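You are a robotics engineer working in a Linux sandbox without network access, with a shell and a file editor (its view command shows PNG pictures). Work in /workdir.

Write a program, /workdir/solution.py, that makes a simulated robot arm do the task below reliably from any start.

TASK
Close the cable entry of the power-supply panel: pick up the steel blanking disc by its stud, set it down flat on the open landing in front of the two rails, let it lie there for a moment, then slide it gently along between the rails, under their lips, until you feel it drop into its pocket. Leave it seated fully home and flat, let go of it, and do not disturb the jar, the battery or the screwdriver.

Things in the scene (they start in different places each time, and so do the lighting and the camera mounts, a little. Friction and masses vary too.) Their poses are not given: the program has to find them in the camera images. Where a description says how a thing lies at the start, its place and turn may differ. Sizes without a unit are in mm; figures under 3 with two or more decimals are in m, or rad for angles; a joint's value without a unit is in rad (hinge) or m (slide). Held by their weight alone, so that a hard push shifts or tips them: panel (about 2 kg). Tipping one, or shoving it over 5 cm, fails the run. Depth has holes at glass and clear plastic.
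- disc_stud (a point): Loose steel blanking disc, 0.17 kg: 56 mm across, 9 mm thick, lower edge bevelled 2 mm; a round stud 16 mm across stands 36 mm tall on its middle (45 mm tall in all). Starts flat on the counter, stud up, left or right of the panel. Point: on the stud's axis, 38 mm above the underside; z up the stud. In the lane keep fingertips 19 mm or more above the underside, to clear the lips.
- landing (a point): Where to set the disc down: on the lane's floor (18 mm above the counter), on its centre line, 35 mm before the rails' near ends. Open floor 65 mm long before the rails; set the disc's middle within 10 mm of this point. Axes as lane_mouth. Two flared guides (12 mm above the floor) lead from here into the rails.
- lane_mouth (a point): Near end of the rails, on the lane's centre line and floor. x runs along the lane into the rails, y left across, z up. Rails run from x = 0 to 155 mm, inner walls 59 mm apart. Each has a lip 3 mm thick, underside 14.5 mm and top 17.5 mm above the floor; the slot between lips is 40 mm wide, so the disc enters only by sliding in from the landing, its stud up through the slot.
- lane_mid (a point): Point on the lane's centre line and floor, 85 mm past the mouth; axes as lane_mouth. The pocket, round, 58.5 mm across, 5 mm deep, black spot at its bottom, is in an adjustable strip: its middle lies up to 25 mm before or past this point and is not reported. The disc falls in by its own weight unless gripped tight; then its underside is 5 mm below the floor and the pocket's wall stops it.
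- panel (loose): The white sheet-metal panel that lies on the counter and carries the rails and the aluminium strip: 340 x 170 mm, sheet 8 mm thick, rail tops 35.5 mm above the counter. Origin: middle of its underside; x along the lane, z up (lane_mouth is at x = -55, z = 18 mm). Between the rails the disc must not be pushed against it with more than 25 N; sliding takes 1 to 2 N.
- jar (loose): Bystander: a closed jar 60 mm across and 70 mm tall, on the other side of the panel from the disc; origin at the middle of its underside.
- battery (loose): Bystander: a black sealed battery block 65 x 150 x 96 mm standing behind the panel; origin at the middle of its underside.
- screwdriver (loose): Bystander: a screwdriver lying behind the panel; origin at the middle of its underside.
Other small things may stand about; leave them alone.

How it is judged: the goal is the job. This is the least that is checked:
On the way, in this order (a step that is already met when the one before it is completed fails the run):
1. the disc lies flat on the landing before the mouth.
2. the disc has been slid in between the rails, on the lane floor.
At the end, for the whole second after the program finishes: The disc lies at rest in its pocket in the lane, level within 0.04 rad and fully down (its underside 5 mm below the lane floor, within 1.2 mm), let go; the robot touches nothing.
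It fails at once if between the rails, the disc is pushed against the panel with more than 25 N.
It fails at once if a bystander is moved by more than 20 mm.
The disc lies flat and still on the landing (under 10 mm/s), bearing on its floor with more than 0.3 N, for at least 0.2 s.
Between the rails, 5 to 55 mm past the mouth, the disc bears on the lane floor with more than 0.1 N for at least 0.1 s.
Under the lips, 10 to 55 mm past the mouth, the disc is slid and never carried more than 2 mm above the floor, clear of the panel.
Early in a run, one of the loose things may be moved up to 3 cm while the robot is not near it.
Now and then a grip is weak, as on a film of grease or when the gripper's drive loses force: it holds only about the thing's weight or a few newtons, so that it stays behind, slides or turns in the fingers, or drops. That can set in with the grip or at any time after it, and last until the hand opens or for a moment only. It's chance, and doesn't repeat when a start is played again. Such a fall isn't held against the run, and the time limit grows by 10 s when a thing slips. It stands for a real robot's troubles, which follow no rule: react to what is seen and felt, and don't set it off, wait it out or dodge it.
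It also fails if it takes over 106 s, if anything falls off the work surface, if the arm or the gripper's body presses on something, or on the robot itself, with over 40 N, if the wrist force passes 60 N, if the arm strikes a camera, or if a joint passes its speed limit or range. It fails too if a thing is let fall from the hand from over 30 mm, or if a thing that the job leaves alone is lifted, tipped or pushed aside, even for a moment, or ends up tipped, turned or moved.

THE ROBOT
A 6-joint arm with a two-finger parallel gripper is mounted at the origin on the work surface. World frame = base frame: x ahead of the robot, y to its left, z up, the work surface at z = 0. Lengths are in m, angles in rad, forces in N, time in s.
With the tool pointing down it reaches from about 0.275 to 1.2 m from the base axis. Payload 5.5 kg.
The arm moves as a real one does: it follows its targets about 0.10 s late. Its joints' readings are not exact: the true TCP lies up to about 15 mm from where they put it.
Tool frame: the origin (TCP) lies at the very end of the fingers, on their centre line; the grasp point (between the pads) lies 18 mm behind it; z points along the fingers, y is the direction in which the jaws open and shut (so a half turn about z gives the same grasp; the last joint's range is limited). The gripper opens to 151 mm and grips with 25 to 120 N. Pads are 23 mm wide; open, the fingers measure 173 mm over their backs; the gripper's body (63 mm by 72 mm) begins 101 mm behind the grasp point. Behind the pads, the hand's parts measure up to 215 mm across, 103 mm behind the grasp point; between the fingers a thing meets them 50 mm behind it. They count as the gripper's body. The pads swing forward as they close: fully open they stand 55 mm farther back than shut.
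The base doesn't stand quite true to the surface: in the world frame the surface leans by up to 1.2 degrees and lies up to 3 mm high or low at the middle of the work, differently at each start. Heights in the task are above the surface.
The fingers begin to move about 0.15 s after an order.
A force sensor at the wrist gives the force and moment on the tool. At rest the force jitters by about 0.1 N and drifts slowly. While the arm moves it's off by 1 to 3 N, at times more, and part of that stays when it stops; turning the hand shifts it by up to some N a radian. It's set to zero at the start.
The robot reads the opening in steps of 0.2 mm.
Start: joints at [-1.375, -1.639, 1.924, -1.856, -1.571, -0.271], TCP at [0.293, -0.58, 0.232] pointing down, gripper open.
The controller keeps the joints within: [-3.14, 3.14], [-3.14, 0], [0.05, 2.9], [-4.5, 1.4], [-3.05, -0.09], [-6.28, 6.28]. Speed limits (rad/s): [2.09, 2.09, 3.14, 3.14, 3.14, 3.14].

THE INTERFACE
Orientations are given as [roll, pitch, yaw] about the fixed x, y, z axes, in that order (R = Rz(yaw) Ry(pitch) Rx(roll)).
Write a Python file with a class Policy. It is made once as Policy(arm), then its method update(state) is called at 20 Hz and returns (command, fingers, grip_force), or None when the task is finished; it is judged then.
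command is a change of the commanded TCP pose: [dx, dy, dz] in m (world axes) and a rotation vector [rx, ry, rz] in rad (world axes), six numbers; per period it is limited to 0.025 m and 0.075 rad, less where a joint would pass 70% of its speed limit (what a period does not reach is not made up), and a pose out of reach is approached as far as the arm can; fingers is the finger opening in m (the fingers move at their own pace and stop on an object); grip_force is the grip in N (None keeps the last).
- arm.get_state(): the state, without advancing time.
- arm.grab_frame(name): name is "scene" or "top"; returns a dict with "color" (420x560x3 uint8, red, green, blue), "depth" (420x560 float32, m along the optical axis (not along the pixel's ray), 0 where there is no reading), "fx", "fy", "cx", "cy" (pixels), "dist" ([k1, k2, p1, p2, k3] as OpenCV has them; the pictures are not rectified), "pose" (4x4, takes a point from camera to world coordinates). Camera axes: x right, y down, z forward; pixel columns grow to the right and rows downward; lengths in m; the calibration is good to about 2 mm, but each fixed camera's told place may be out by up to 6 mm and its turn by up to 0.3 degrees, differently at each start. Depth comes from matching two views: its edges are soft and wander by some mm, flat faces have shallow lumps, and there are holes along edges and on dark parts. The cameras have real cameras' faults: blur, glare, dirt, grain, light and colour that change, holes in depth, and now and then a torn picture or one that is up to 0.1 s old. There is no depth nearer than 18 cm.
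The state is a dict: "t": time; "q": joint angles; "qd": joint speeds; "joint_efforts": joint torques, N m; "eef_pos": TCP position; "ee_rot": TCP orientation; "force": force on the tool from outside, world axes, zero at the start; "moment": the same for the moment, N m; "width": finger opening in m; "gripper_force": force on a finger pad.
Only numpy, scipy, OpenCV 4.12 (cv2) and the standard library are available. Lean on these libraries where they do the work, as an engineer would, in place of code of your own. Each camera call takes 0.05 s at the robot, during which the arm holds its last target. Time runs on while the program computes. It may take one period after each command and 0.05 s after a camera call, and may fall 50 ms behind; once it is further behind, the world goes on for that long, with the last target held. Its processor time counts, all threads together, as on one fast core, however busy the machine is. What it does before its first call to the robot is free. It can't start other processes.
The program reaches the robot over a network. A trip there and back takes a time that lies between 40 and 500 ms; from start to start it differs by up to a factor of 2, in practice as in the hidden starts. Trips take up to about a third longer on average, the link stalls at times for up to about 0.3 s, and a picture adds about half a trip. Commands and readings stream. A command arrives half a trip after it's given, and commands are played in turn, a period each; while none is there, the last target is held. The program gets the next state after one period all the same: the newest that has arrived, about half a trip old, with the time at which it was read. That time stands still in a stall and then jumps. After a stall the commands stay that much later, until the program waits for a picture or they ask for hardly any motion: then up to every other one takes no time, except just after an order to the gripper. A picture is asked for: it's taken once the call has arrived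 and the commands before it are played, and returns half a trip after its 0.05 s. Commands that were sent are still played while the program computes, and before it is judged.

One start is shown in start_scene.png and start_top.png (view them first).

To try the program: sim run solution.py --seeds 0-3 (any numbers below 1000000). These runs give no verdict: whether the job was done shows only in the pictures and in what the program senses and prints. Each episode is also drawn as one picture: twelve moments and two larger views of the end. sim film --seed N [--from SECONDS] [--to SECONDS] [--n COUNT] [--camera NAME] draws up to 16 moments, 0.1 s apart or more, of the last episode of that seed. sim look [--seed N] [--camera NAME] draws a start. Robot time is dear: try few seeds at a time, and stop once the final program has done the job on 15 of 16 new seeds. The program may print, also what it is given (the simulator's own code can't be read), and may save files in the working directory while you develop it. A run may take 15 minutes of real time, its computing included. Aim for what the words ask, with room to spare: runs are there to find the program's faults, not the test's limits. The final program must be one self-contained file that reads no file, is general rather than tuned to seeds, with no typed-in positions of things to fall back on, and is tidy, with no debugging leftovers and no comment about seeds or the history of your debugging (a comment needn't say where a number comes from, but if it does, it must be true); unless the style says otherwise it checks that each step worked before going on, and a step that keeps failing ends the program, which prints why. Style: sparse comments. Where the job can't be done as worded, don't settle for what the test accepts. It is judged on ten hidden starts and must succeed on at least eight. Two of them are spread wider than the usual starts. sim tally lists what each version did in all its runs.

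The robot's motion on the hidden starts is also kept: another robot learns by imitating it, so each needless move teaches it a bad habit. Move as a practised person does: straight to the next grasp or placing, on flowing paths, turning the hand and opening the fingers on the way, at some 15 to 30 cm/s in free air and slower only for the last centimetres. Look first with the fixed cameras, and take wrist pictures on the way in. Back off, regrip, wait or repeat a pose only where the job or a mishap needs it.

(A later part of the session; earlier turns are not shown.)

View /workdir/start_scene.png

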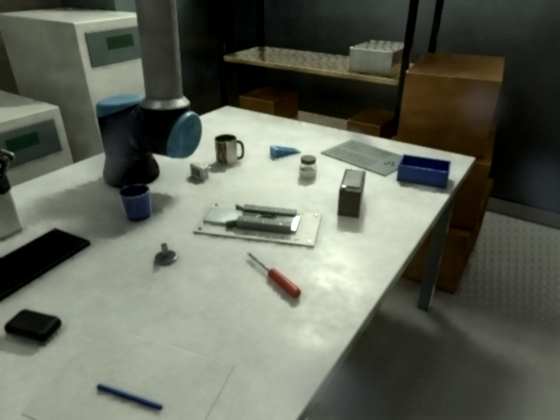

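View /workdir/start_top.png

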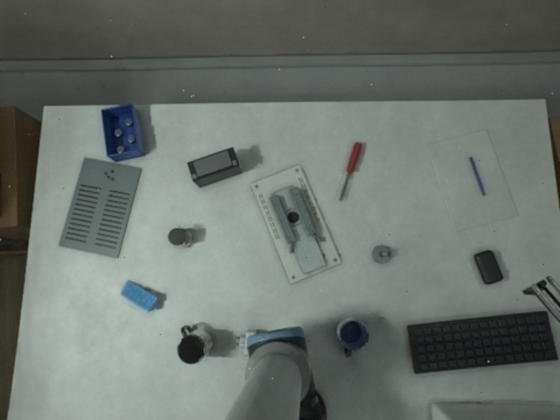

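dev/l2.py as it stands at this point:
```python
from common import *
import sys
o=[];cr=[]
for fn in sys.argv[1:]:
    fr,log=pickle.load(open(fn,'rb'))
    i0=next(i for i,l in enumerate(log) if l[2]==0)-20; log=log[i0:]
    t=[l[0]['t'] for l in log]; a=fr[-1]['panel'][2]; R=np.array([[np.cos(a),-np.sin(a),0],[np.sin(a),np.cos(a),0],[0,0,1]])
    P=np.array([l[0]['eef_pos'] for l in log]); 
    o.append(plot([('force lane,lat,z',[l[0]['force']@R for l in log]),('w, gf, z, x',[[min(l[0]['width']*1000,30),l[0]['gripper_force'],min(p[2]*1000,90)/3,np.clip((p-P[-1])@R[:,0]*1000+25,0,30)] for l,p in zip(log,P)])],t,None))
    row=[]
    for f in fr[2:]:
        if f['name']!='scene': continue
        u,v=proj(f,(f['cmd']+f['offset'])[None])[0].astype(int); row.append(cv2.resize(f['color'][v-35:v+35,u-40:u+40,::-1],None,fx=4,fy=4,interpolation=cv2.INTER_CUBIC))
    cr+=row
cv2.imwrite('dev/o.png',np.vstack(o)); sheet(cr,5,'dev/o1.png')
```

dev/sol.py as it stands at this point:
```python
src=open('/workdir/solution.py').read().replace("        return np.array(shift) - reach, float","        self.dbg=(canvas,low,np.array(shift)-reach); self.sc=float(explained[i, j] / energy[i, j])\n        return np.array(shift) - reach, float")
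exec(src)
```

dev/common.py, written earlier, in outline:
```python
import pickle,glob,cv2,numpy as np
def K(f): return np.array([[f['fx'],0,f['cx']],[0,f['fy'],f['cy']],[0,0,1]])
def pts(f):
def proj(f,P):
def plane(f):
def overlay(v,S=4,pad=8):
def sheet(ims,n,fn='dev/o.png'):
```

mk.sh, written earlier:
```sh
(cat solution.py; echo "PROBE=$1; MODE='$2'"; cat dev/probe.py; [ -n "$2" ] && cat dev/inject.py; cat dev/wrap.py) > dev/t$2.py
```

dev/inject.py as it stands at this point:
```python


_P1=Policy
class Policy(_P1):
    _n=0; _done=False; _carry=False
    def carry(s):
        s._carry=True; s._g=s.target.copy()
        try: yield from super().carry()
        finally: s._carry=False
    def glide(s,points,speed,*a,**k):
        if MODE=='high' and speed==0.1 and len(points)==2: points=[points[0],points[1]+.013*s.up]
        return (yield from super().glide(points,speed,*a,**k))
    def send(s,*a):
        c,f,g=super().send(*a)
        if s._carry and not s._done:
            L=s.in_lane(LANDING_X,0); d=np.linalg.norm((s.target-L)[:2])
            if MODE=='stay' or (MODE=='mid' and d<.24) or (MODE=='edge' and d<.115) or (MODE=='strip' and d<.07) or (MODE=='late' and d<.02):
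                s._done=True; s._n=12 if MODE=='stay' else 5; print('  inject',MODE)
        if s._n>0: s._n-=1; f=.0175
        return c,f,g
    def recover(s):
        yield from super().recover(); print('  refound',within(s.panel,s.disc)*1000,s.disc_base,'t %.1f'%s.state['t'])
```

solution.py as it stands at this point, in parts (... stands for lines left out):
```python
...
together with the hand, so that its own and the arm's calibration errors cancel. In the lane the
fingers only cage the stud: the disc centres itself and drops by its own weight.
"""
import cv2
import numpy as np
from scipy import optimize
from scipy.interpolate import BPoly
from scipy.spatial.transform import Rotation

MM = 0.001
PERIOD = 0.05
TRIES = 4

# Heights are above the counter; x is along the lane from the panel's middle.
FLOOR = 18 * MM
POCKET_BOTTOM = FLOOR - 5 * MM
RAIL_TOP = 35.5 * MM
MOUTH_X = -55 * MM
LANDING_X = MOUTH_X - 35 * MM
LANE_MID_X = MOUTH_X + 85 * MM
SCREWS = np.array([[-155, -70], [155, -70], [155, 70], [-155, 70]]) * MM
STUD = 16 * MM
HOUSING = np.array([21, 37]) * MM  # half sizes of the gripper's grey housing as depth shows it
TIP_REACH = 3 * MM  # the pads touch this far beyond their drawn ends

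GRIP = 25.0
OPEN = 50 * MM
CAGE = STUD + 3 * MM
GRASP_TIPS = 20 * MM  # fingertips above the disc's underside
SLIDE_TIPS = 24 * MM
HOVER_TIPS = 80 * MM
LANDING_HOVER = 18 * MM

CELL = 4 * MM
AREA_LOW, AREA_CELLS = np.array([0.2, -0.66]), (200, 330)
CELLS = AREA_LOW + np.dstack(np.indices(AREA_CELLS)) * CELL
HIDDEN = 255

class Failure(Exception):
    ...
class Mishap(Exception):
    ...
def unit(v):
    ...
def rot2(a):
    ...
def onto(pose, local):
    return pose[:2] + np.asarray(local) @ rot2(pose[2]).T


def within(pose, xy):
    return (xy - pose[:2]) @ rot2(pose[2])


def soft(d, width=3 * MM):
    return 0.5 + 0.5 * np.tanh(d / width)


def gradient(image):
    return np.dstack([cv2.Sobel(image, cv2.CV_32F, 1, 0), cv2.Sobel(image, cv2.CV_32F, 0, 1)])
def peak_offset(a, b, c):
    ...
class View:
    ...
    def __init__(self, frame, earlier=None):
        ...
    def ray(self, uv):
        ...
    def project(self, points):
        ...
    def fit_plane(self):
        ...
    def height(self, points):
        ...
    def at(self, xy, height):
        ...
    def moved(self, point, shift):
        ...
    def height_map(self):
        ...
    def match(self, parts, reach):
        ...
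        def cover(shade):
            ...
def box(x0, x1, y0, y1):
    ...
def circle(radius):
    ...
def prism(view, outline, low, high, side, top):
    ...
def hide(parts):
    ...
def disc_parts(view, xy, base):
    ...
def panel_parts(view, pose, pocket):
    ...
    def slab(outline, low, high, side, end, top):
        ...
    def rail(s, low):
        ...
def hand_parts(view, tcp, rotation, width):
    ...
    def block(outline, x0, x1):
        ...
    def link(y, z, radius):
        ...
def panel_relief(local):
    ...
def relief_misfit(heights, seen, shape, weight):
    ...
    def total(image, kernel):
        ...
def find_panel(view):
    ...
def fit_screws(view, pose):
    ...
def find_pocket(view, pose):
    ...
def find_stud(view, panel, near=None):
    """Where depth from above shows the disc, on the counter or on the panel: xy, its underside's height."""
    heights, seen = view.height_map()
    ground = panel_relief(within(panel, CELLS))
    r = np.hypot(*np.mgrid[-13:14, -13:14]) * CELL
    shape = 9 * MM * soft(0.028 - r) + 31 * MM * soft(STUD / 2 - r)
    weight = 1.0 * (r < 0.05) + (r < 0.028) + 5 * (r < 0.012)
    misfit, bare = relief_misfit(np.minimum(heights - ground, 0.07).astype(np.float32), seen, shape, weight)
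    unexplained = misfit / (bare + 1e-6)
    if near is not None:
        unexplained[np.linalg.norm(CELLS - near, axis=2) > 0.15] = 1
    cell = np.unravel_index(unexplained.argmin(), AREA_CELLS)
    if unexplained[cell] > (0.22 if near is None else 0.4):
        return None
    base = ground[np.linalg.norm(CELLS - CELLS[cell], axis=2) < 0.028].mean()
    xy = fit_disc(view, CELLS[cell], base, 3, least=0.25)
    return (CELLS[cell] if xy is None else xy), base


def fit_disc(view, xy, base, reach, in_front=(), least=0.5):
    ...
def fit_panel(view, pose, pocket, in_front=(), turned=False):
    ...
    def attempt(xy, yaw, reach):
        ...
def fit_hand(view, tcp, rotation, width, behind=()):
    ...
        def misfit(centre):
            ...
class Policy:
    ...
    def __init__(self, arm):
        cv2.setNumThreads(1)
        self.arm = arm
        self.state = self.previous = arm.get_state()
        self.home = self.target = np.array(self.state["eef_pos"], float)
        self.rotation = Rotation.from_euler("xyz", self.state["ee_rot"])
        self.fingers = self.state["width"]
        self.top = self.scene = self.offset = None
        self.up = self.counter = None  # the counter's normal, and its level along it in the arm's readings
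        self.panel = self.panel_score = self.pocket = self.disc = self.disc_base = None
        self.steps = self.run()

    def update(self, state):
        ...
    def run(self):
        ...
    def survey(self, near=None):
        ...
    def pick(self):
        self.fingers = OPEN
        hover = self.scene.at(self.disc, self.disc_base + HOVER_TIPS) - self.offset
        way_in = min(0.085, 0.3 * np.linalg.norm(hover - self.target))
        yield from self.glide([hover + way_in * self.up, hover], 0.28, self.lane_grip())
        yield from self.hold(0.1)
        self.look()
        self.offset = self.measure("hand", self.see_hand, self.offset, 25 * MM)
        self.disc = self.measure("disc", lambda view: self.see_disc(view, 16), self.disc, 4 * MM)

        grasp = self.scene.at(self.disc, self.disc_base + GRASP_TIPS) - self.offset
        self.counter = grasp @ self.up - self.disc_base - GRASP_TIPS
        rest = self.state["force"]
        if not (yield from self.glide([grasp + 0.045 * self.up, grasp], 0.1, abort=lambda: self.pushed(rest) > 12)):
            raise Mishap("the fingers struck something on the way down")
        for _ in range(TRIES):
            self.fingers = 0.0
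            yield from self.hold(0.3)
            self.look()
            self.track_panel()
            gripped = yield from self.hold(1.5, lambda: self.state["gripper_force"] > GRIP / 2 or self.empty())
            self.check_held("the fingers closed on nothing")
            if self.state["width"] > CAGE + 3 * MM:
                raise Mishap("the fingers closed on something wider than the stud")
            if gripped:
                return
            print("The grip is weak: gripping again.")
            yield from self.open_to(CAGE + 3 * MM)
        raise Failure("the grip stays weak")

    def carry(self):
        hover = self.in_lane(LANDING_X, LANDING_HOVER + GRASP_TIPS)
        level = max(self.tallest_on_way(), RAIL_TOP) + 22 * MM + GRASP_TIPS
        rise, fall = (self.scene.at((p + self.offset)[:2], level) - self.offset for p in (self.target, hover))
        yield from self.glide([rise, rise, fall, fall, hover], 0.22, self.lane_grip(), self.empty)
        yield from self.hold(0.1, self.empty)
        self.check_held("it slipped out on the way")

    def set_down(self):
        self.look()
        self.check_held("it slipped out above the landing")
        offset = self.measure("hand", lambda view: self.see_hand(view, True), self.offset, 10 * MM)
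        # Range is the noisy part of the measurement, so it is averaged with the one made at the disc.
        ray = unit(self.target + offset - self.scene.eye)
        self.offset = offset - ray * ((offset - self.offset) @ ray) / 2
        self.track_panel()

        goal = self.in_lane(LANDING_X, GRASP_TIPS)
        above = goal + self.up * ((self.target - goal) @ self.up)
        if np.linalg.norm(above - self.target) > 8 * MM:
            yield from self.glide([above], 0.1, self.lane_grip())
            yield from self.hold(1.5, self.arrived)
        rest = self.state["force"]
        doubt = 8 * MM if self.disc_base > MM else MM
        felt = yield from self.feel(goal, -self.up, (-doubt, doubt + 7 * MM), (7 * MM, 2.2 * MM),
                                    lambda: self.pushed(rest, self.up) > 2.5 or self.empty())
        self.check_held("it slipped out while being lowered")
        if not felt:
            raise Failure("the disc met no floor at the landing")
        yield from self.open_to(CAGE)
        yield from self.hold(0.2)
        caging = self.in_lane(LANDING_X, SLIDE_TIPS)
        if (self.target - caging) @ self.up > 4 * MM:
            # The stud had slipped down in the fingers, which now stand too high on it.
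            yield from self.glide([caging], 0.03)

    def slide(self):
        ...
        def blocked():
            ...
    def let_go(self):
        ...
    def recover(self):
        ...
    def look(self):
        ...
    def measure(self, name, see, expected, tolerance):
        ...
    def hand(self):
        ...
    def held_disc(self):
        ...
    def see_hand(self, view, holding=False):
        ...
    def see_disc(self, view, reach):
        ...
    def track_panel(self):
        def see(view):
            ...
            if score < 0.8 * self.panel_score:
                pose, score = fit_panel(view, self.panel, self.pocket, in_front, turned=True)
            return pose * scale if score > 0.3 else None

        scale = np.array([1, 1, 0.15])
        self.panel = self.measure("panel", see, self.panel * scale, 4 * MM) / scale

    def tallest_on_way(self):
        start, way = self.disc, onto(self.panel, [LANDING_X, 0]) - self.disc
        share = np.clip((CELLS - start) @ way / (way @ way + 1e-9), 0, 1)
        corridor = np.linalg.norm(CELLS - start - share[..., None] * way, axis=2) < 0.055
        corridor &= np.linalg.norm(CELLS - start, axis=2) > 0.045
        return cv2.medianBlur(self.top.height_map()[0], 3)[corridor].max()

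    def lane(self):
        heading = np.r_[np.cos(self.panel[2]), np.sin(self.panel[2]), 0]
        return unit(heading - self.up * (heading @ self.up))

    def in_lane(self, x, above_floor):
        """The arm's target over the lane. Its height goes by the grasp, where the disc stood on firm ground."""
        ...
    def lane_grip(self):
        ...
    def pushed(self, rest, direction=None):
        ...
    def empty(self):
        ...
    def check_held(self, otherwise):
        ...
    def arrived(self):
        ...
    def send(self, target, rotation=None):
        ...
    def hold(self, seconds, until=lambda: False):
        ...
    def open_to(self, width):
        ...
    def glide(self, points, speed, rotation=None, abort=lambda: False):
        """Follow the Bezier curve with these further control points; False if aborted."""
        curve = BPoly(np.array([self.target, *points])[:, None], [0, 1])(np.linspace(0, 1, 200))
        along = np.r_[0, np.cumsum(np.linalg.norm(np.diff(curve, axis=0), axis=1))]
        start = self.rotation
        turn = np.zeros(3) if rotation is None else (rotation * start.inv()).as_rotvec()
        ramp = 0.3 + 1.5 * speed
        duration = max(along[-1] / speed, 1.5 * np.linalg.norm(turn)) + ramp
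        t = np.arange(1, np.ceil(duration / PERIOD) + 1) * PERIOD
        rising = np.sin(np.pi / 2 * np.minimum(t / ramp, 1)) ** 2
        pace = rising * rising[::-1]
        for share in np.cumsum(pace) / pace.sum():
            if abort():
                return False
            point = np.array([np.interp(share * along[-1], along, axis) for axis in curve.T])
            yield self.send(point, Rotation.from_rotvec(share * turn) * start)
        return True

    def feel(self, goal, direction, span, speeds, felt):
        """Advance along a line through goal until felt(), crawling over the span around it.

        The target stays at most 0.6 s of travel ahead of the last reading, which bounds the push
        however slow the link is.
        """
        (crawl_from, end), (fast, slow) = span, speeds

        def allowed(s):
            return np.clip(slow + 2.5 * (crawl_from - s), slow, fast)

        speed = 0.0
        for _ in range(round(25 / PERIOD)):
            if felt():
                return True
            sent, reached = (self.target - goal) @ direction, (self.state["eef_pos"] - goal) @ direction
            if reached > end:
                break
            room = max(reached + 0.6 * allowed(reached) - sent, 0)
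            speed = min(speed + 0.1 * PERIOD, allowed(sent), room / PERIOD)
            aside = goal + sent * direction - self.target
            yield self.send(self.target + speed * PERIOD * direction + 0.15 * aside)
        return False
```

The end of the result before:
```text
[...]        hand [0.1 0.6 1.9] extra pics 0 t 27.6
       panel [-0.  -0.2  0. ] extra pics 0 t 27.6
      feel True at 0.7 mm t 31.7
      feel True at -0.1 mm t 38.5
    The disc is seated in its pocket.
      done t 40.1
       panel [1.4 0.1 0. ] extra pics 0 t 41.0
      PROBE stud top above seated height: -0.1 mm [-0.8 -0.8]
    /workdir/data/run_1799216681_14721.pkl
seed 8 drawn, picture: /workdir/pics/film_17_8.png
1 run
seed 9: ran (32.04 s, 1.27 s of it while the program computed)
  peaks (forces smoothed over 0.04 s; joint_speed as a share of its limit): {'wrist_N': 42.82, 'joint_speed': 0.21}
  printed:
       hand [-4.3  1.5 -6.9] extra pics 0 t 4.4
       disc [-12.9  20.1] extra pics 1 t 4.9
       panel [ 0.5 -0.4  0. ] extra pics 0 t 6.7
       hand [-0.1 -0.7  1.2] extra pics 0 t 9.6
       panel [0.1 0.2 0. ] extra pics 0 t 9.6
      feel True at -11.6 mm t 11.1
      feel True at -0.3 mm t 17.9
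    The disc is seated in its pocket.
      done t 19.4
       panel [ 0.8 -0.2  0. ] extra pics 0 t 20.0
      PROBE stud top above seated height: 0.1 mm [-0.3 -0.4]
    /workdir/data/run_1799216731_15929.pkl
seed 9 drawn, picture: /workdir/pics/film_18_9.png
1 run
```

```bash
cd /workdir; python3 dev/l2.py data/run_*; cat > dev/r1.py <<'E'
from sol import *
from common import overlay,sheet,pickle,glob
import sys
fr,log=pickle.load(open(sys.argv[1],'rb'))
i=[k for k,f in enumerate(fr) if f['name']=='top'][-1]
top=View(fr[i]); P=find_panel(top); near=onto(P,[-.07,.05*float(sys.argv[2])]); r=find_stud(top,P,near); print(r,r and within(P,r[0]),top.sc)
ims=[]
for f in fr[i:i+4]:
    u,v=View(f).project(top.at(r[0] if r else near,.02)).astype(int); ims.append(cv2.resize(f['color'][v-35:v+35,u-40:u+40,::-1],None,fx=5,fy=5,interpolation=cv2.INTER_CUBIC))
sheet(ims,4,'dev/o1.png')
E
python3 dev/r1.py data/run_1799216681_14721.pkl 1
```

View /workdir/dev/o.png

View /workdir/dev/o1.png

```text
(array([0.45515613, 0.16095323]), np.float64(0.0001578344519616163)) [-0.03991302  0.10230273] 0.35553158369133575
Traceback (most recent call last):
  File "/workdir/dev/l2.py", line 13, in <module>
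    u,v=proj(f,(f['cmd']+f['offset'])[None])[0].astype(int); row.append(cv2.resize(f['color'][v-35:v+35,u-40:u+40,::-1],None,fx=4,fy=4,interpolation=cv2.INTER_CUBIC))
                                                                        ~~~~~~~~~~^^^^^^^^^^^^^^^^^^^^^^^^^^^^^^^^^^^^^^^^^^^^^^^^^^^^^^^^^^^^^^^^^^^^^^^^^^^^^^^^^^^
cv2.error: OpenCV(4.12.0) /io/opencv/modules/imgproc/src/resize.cpp:4208: error: (-215:Assertion failed) !ssize.empty() in function 'resize'
```

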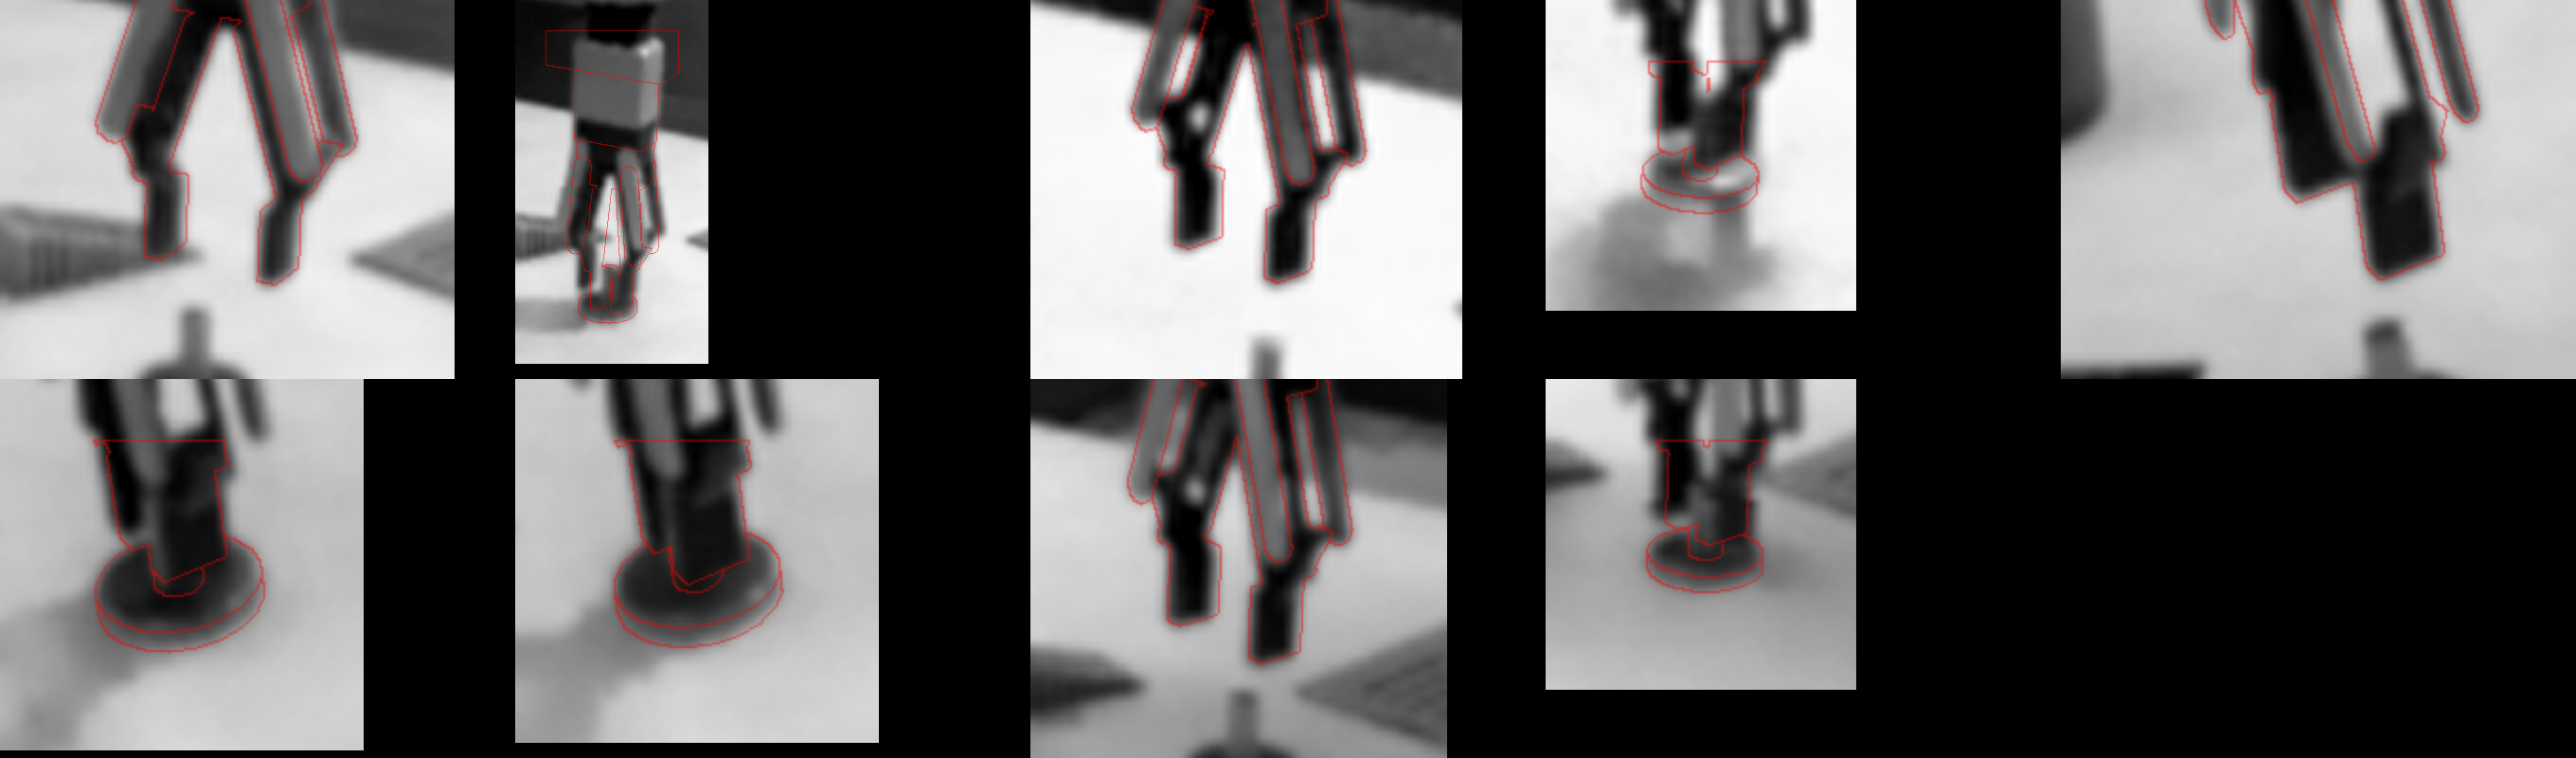

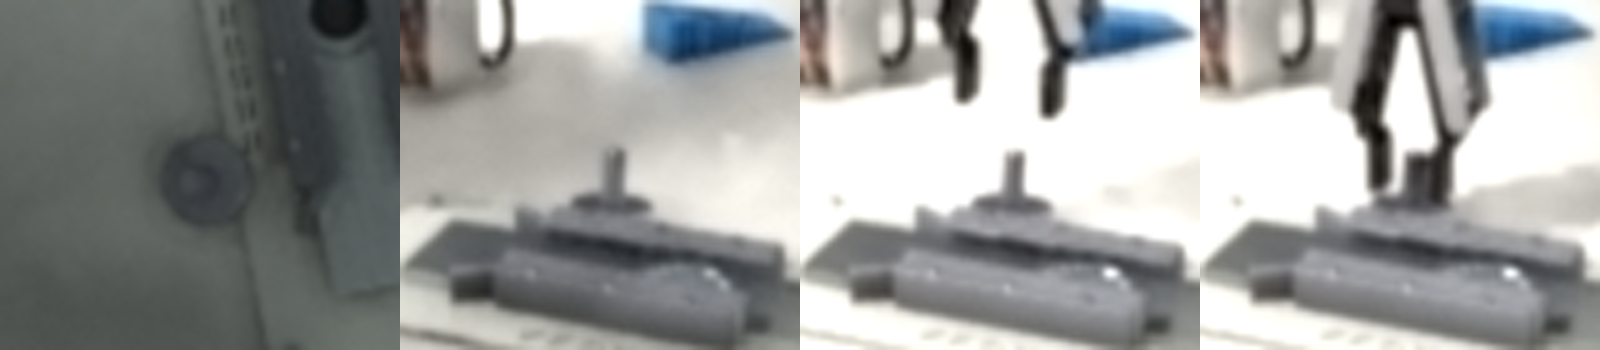

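```bash
cd /workdir; python3 - <<'E'
s=open('solution.py').read()
def R(a,b):
    global s
    assert s.count(a)==1,a; s=s.replace(a,b)
R('''    base = ground[np.linalg.norm(CELLS - CELLS[cell], axis=2) < 0.028].mean()
    xy = fit_disc(view, CELLS[cell], base, 3, least=0.25)
    return (CELLS[cell] if xy is None else xy), base
''','''    under = ground[np.linalg.norm(CELLS - CELLS[cell], axis=2) < 0.028]
    base = (under.mean() + under.max()) / 2
    xy = fit_disc(view, CELLS[cell], base, 3, least=0.25)
    if xy is None:
        return CELLS[cell], base
    # On the panel the disc may lean; the part to grip is then between its middle and the stud's top.
    return (xy if base < MM else (xy + CELLS[cell]) / 2), base
''')
open('solution.py','w').write(s)
E
sed -i '/row=\[\]/,/cr+=row/d; s/; sheet(cr,5.*//' dev/l2.py; python3 dev/l2.py data/run_*; mv data/run_* data/old
sh dev/mk.sh 0 strip;  sh dev/mk.sh 0 late; sim run dev/tstrip.py --seeds 10-11; sim run dev/tlate.py --seeds 12
```

View /workdir/dev/o.png

```text
seed 10: ran (39.64 s, 1.6 s of it while the program computed)
  peaks (forces smoothed over 0.04 s; joint_speed as a share of its limit): {'wrist_N': 13.4, 'joint_speed': 0.36}
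  printed:
       hand [ 1.7  2.4 -6.6] extra pics 0 t 6.6
       disc [ 0.4 -0.5] extra pics 0 t 6.6
       panel [-14.4  10.6   0. ] extra pics 1 t 9.2
      inject strip
    Fetching the disc again: it slipped out above the landing
      refound [-109.6867   50.1281] 0.01383251655688136 t 19.2
       hand [-1.6  0.6  0.2] extra pics 0 t 23.0
       disc [0. 0.] extra pics 0 t 23.0
       panel [-0.7  0.1  0. ] extra pics 0 t 25.0
       hand [-0.1 -0.3  1.1] extra pics 0 t 26.9
       panel [ 1.7 -0.9  0. ] extra pics 0 t 26.9
      feel True at -6.9 mm t 29.7
      feel True at 1.0 mm t 36.4
    The disc is seated in its pocket.
      done t 38.0
    /workdir/data/run_1799216872_17105.pkl
seed 11: ran (45.73 s, 1.83 s of it while the program computed)
  peaks (forces smoothed over 0.04 s; joint_speed as a share of its limit): {'wrist_N': 9.87, 'joint_speed': 0.34}
  printed:
       hand [-13.5   0.8 -12.1] extra pics 0 t 6.5
       disc [  6.5 -21.7] extra pics 1 t 7.1
       panel [ 0.5 -0.2  0. ] extra pics 0 t 9.1
    Fetching the disc again: it slipped out on the way
      refound [-251.2126  312.5074] 0.0 t 12.1
       hand [ 1.9 -2.8  1.3] extra pics 0 t 13.9
       disc [0.  0.1] extra pics 0 t 13.9
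       panel [-0.1  0.1  0. ] extra pics 0 t 15.9
      inject strip
    Fetching the disc again: it slipped out above the landing
      refound [-117.826    60.9793] 0.012999750689219663 t 25.7
       hand [-0.1  0.3  0.8] extra pics 0 t 29.6
       disc [0. 0.] extra pics 0 t 29.6
       panel [0.4 0.5 0. ] extra pics 0 t 31.6
       hand [-0.2 -0.5 -0.4] extra pics 0 t 33.5
       panel [0.1 0.1 0. ] extra pics 0 t 33.5
      feel True at -5.1 mm t 37.1
      feel True at -0.7 mm t 42.5
    The disc is seated in its pocket.
      done t 44.1
    /workdir/data/run_1799216890_17104.pkl
seed 10 drawn, picture: /workdir/pics/film_20_10.png
seed 11 drawn, picture: /workdir/pics/film_20_11.png
2 run
seed 12: stopped at 10.15 s: the force at the wrist passed 60 N (10.15 s, 0.74 s of it while the program computed)
  peaks (forces smoothed over 0.04 s; joint_speed as a share of its limit): {'wrist_N': 61.41, 'joint_speed': 0.26}
  printed:
       hand [ -6.7   2.6 -10.8] extra pics 0 t 4.6
       disc [20.1  8.6] extra pics 1 t 5.2
       panel [-0.5  0.4  0. ] extra pics 0 t 7.2
      inject late
seed 12 drawn, picture: /workdir/pics/film_21_12.png
1 run
```

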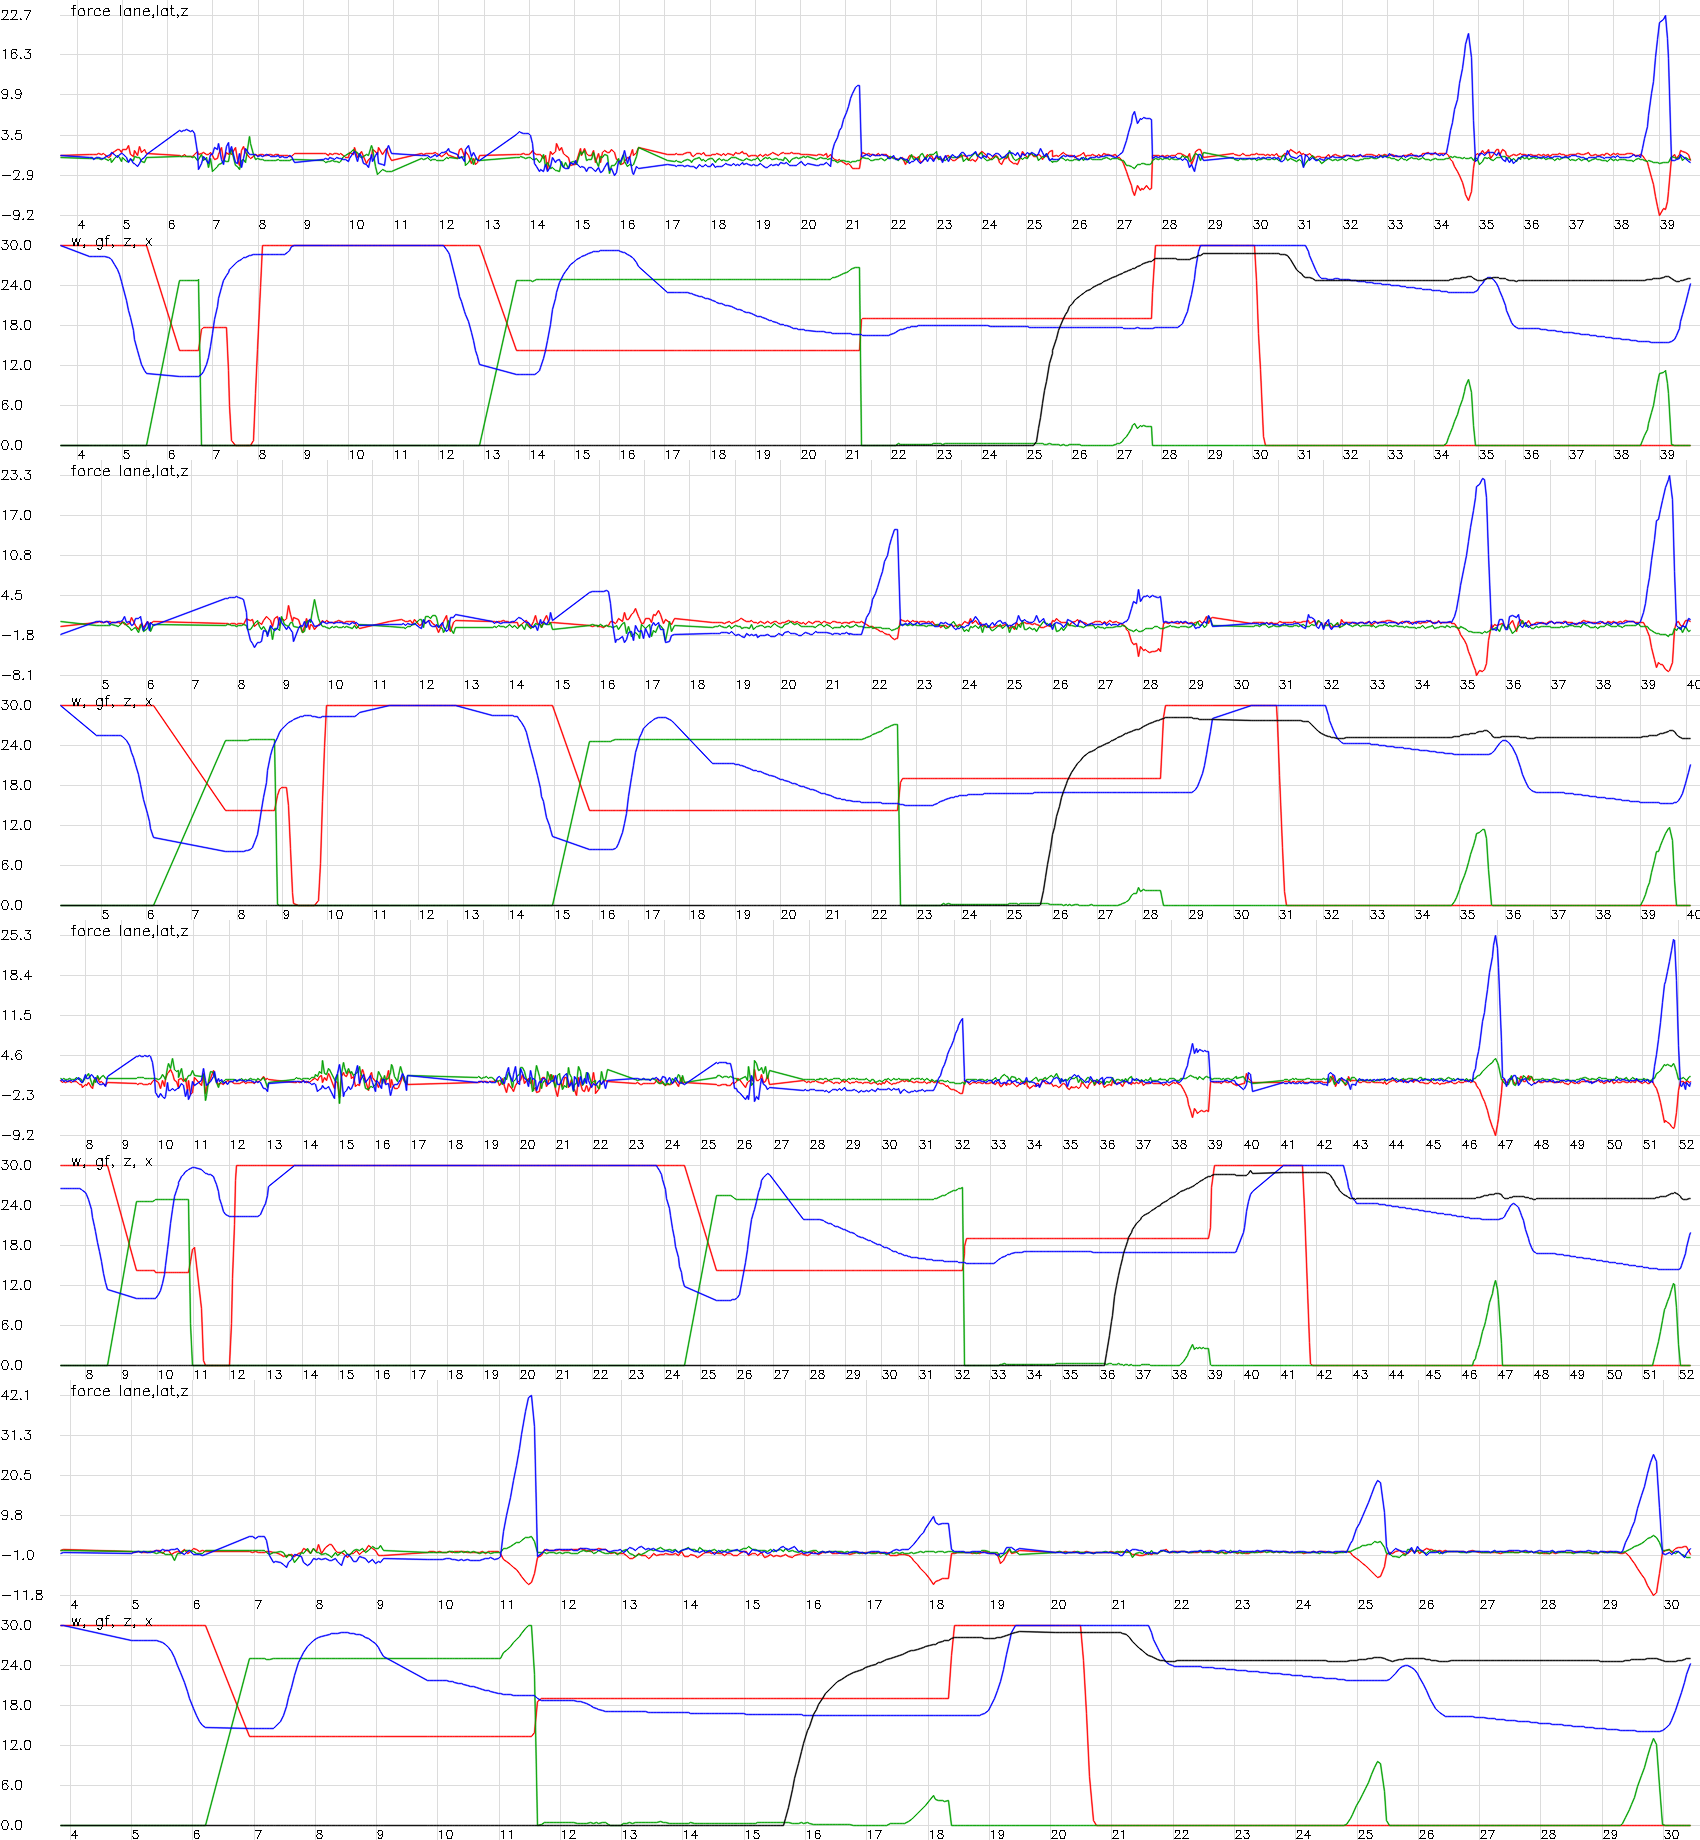

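```bash
cd /workdir; python3 - <<'E'
s=open('solution.py').read()
def R(a,b):
    global s
    assert s.count(a)==1,a; s=s.replace(a,b)
def rep(a,b,new):
    global s
    i=s.index(a); j=s.index(b,i+1); s=s[:i]+new+s[j:]
rep("    def carry(self):","        yield from self.hold(0.1, self.empty)",'''    def carry(self):
        """Come in level from the lane's open end: should the disc slip, nothing is pressed down on it."""
        hover = self.in_lane(LANDING_X, LANDING_HOVER + GRASP_TIPS)
        entry = hover - self.lane() * min(0.09, 0.3 * np.linalg.norm(hover - self.target))
        tallest = self.tallest_along(bezier([self.target] * 3 + [entry, hover]) + self.offset)
        level = max(FLOOR + LANDING_HOVER, self.disc_base + 35 * MM, 1.5 * tallest + 10 * MM)
        rise = self.target + (level - self.disc_base) * self.up
        yield from self.glide([rise, rise, entry, hover], 0.22, self.lane_grip(), self.empty)
''')
rep("    def tallest_on_way","    def lane(self)",'''    def tallest_along(self, path):
        """Height of the tallest thing beside the path, the disc and the panel apart."""
        beside = KDTree(path[:, :2]).query(CELLS[::2, ::2], distance_upper_bound=0.05)[0] < np.inf
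        beside &= np.linalg.norm(CELLS[::2, ::2] - self.disc, axis=2) > 0.06
        beside &= (abs(within(self.panel, CELLS[::2, ::2])) > [0.17, 0.085]).any(2)
        return cv2.medianBlur(self.top.height_map()[0], 3)[::2, ::2][beside].max(initial=0)

''')
R("from scipy.spatial.transform","from scipy.spatial import KDTree\nfrom scipy.spatial.transform")
R("curve = BPoly(np.array([self.target, *points])[:, None], [0, 1])(np.linspace(0, 1, 200))","curve = bezier([self.target, *points])")
R("def soft(d","def bezier(points):\n    return BPoly(np.array(points)[:, None], [0, 1])(np.linspace(0, 1, 200))\n\n\ndef soft(d")
R("LANDING_HOVER = 18 * MM","LANDING_HOVER = 21 * MM")
R("at most 0.6 s of travel","at most 0.5 s of travel"); R("reached + 0.6 * allowed","reached + 0.5 * allowed")
open('solution.py','w').write(s)
E
sed -i "s/    def recover(s):/    def tallest_along(s,p):\n        r=super().tallest_along(p); print('  tallest',r); return r\n    def recover(s):/" dev/inject.py
mv data/run_* data/old; sh dev/mk.sh 0 late; sim run dev/tlate.py --seeds 12-14
```

```text
seed 12: ran (21.61 s, 1.04 s of it while the program computed)
  peaks (forces smoothed over 0.04 s; joint_speed as a share of its limit): {'wrist_N': 50.22, 'joint_speed': 0.26}
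  printed:
       hand [ -6.7   2.7 -10.9] extra pics 0 t 4.8
       disc [20.1  8.6] extra pics 1 t 5.4
       panel [-0.2  0.2  0. ] extra pics 0 t 7.4
      tallest 0.007313651
      inject late
       hand [ 3.1 -2.6  2. ] extra pics 0 t 10.7
       panel [-0.  -0.4  0. ] extra pics 0 t 10.7
      feel True at -20.4 mm t 11.5
      feel True at -0.2 mm t 18.4
    The disc is seated in its pocket.
      done t 19.9
    /workdir/data/run_1799217028_20768.pkl
seed 13: ran (22.29 s, 0.85 s of it while the program computed)
  peaks (forces smoothed over 0.04 s; joint_speed as a share of its limit): {'wrist_N': 43.68, 'joint_speed': 0.3}
  printed:
       hand [-0.1  1.6 -8.9] extra pics 0 t 6.4
       disc [ 0.3 -0.6] extra pics 0 t 6.4
       panel [ 13.5 -20.1   0. ] extra pics 1 t 9.0
      tallest 0.01142197
      inject late
       hand [-0.4  0.5  4.1] extra pics 0 t 11.7
       panel [ 0.8 -0.1  0. ] extra pics 0 t 11.7
      feel True at -21.1 mm t 12.3
      feel True at 0.9 mm t 19.1
    The disc is seated in its pocket.
      done t 20.6
    /workdir/data/run_1799217033_20767.pkl
seed 14: ran (20.33 s, 0.88 s of it while the program computed)
  peaks (forces smoothed over 0.04 s; joint_speed as a share of its limit): {'wrist_N': 43.11, 'joint_speed': 0.22}
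  printed:
       hand [-9.2  3.9 -4.5] extra pics 0 t 4.3
       disc [-0.2  0.2] extra pics 0 t 4.3
       panel [-14.5   4.9   0. ] extra pics 1 t 6.8
      tallest 0.0042942883
      inject late
       hand [-0.1 -3.5 -0.4] extra pics 0 t 9.4
       panel [-0.1  0.3  0. ] extra pics 0 t 9.4
      feel True at -21.1 mm t 10.0
      feel True at 0.7 mm t 17.2
    The disc is seated in its pocket.
      done t 18.7
    /workdir/data/run_1799217027_20770.pkl
seed 12 drawn, picture: /workdir/pics/film_24_12.png
seed 13 drawn, picture: /workdir/pics/film_24_13.png
seed 14 drawn, picture: /workdir/pics/film_24_14.png
3 run
```

```bash
cd /workdir; cat > dev/b4.py <<'E'
from common import *
np.set_printoptions(precision=2,suppress=True,linewidth=200)
for fn in sorted(glob.glob('data/old/run*'))[2:]+sorted(glob.glob('data/run*')):
    fr,log=pickle.load(open(fn,'rb')); fr=[f for f in fr if f['name']=='scene']
    print(fn[-12:],' | '.join('z%.0f w%.1f Fz%.1f'%(f['cmd'][2]*1000,f['st']['width']*1000,f['st']['force'][2]) for f in fr[1:]))
E
python3 dev/b4.py
```

```text
301_8415.pkl z78 w50.1 Fz0.0 | z78 w50.1 Fz0.2 | z24 w14.3 Fz4.1 | z60 w14.1 Fz-1.8 | z102 w34.9 Fz-0.1
301_8419.pkl z87 w50.1 Fz0.2 | z87 w50.1 Fz0.0 | z33 w14.1 Fz3.9 | z66 w14.1 Fz-1.7 | z105 w34.9 Fz-0.0
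305_8414.pkl z83 w50.1 Fz0.2 | z20 w14.3 Fz5.7 | z20 w14.3 Fz5.7 | z65 w14.3 Fz-1.9 | z106 w34.9 Fz-0.2
310_8417.pkl z91 w50.1 Fz0.4 | z91 w50.1 Fz0.2 | z31 w14.1 Fz3.6 | z70 w14.1 Fz-1.7 | z108 w34.9 Fz-0.1
33_12498.pkl z85 w50.1 Fz-0.3 | z30 w14.1 Fz4.3 | z109 w50.1 Fz-0.4 | z91 w50.1 Fz0.4 | z31 w14.1 Fz3.7 | z69 w14.1 Fz-1.5 | z113 w34.9 Fz-0.1
99_13566.pkl z76 w50.1 Fz0.3 | z24 w14.1 Fz4.2 | z24 w14.1 Fz4.1 | z106 w50.1 Fz-0.2 | z85 w50.1 Fz0.1 | z25 w14.1 Fz5.1 | z64 w14.1 Fz-1.6 | z111 w34.9 Fz-0.1
81_14721.pkl z80 w50.1 Fz0.1 | z80 w50.1 Fz-0.0 | z29 w14.1 Fz4.4 | z109 w50.1 Fz-0.1 | z232 w50.1 Fz-0.0 | z90 w50.1 Fz0.5 | z29 w14.1 Fz3.4 | z65 w14.1 Fz-1.5 | z111 w34.9 Fz-0.4
31_15929.pkl z83 w50.1 Fz-0.5 | z83 w50.1 Fz-0.2 | z43 w13.3 Fz4.0 | z65 w13.3 Fz-2.2 | z109 w34.9 Fz-0.5
72_17105.pkl z88 w50.1 Fz0.0 | z34 w14.1 Fz4.2 | z34 w14.1 Fz4.3 | z64 w-0.0 Fz0.2 | z107 w50.1 Fz-0.3 | z232 w50.1 Fz-0.1 | z104 w50.1 Fz0.1 | z43 w14.1 Fz8.6 | z65 w13.9 Fz-1.6
90_17104.pkl z71 w50.1 Fz0.3 | z71 w50.1 Fz0.3 | z23 w14.1 Fz3.8 | z102 w50.1 Fz0.1 | z83 w50.1 Fz0.1 | z22 w14.1 Fz4.4 | z61 w-0.0 Fz0.4 | z103 w50.1 Fz0.1 | z232 w50.1 Fz0.1 | z97 w50.1 Fz0.4 | z36 w14.1 Fz2.9 | z60 w14.1 Fz-1.7
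27_20770.pkl z83 w50.1 Fz0.2 | z28 w14.1 Fz3.6 | z28 w14.1 Fz3.7 | z67 w12.3 Fz4.9
28_20768.pkl z82 w50.1 Fz-0.0 | z82 w50.1 Fz0.2 | z33 w14.1 Fz4.0 | z66 w12.1 Fz7.0
33_20767.pkl z83 w50.1 Fz0.6 | z32 w14.1 Fz3.2 | z32 w14.1 Fz3.2 | z70 w11.5 Fz5.8
```

```bash
cd /workdir; python3 - <<'E'
s=open('solution.py').read()
def R(a,b):
    global s
    assert s.count(a)==1,a; s=s.replace(a,b)
R('''        doubt = 8 * MM if self.disc_base > MM else MM
        felt = yield from self.feel(goal, -self.up, (-doubt, doubt + 7 * MM), (7 * MM, 2.2 * MM),
''','''        # The pads sink in further when they hold less of the stud; the floor may then come at any time.
        slipped = self.state["width"] < self.grip_width - 0.5 * MM
        early = LANDING_HOVER if slipped else 8 * MM if self.disc_base > MM else MM
        felt = yield from self.feel(goal, -self.up, (-early, 10 * MM), (7 * MM, 2.2 * MM),
''')
R('''            if gripped:
                return
''','''            if gripped:
                self.grip_width = self.state["width"]
                return
''')
R('''        self.fingers = self.state["width"]
''','''        self.fingers, self.grip_width = self.state["width"], None
''')
open('solution.py','w').write(s)
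E
mv data/run_* data/old; sh dev/mk.sh 0 late; sim run dev/tlate.py --seeds 12; sim run solution.py --seeds 100-107
```

```text
seed 12: ran (21.3 s, 0.71 s of it while the program computed)
  peaks (forces smoothed over 0.04 s; joint_speed as a share of its limit): {'wrist_N': 14.97, 'joint_speed': 0.26}
  printed:
       hand [ -6.6   2.8 -10.8] extra pics 0 t 4.5
       disc [20.   8.7] extra pics 1 t 5.1
       panel [-0.5  0.5  0. ] extra pics 0 t 7.1
      tallest 0.007313651
      inject late
       hand [ 2.3 -2.1  1.4] extra pics 0 t 10.4
       panel [-0.  -0.2  0. ] extra pics 0 t 10.4
      feel True at -21.2 mm t 11.3
      feel True at -0.6 mm t 18.1
    The disc is seated in its pocket.
      done t 19.6
    /workdir/data/run_1799217108_23430.pkl
seed 12 drawn, picture: /workdir/pics/film_25_12.png
1 run
seed 100: ran (22.89 s, 0.77 s of it while the program computed)
  peaks (forces smoothed over 0.04 s; joint_speed as a share of its limit): {'wrist_N': 11.65, 'joint_speed': 0.31}
  printed:
    The disc is seated in its pocket.
seed 101: ran (22.36 s, 0.69 s of it while the program computed)
  peaks (forces smoothed over 0.04 s; joint_speed as a share of its limit): {'wrist_N': 12.21, 'joint_speed': 0.21}
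  printed:
    The disc is seated in its pocket.
seed 102: ran (24.08 s, 0.76 s of it while the program computed)
  peaks (forces smoothed over 0.04 s; joint_speed as a share of its limit): {'wrist_N': 12.06, 'joint_speed': 0.25}
  printed:
    The disc is seated in its pocket.
seed 103: ran (24.54 s, 0.81 s of it while the program computed)
  peaks (forces smoothed over 0.04 s; joint_speed as a share of its limit): {'wrist_N': 11.77, 'joint_speed': 0.19}
  printed:
    The disc is seated in its pocket.
seed 104: ran (26.5 s, 0.67 s of it while the program computed)
  peaks (forces smoothed over 0.04 s; joint_speed as a share of its limit): {'wrist_N': 10.89, 'joint_speed': 0.32}
  printed:
    The disc is seated in its pocket.
seed 105: ran (5.25 s, 1.57 s of it while the program computed)
  peaks (forces smoothed over 0.04 s; joint_speed as a share of its limit): {'wrist_N': 0.04, 'joint_speed': 0.0}
  printed:
    Stopped: no panel found
seed 106: ran (23.52 s, 0.92 s of it while the program computed)
  peaks (forces smoothed over 0.04 s; joint_speed as a share of its limit): {'wrist_N': 9.24, 'joint_speed': 0.23}
  printed:
    The disc is seated in its pocket.
seed 107: ran (24.35 s, 0.55 s of it while the program computed)
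  peaks (forces smoothed over 0.04 s; joint_speed as a share of its limit): {'wrist_N': 11.17, 'joint_speed': 0.29}
  printed:
    The disc is seated in its pocket.
seed 100 drawn, picture: /workdir/pics/film_33_100.png
seed 101 drawn, picture: /workdir/pics/film_33_101.png
seed 102 drawn, picture: /workdir/pics/film_33_102.png
seed 103 drawn, picture: /workdir/pics/film_33_103.png
seed 104 drawn, picture: /workdir/pics/film_33_104.png
seed 106 drawn, picture: /workdir/pics/film_33_106.png
seed 107 drawn, picture: /workdir/pics/film_33_107.png
8 run
```

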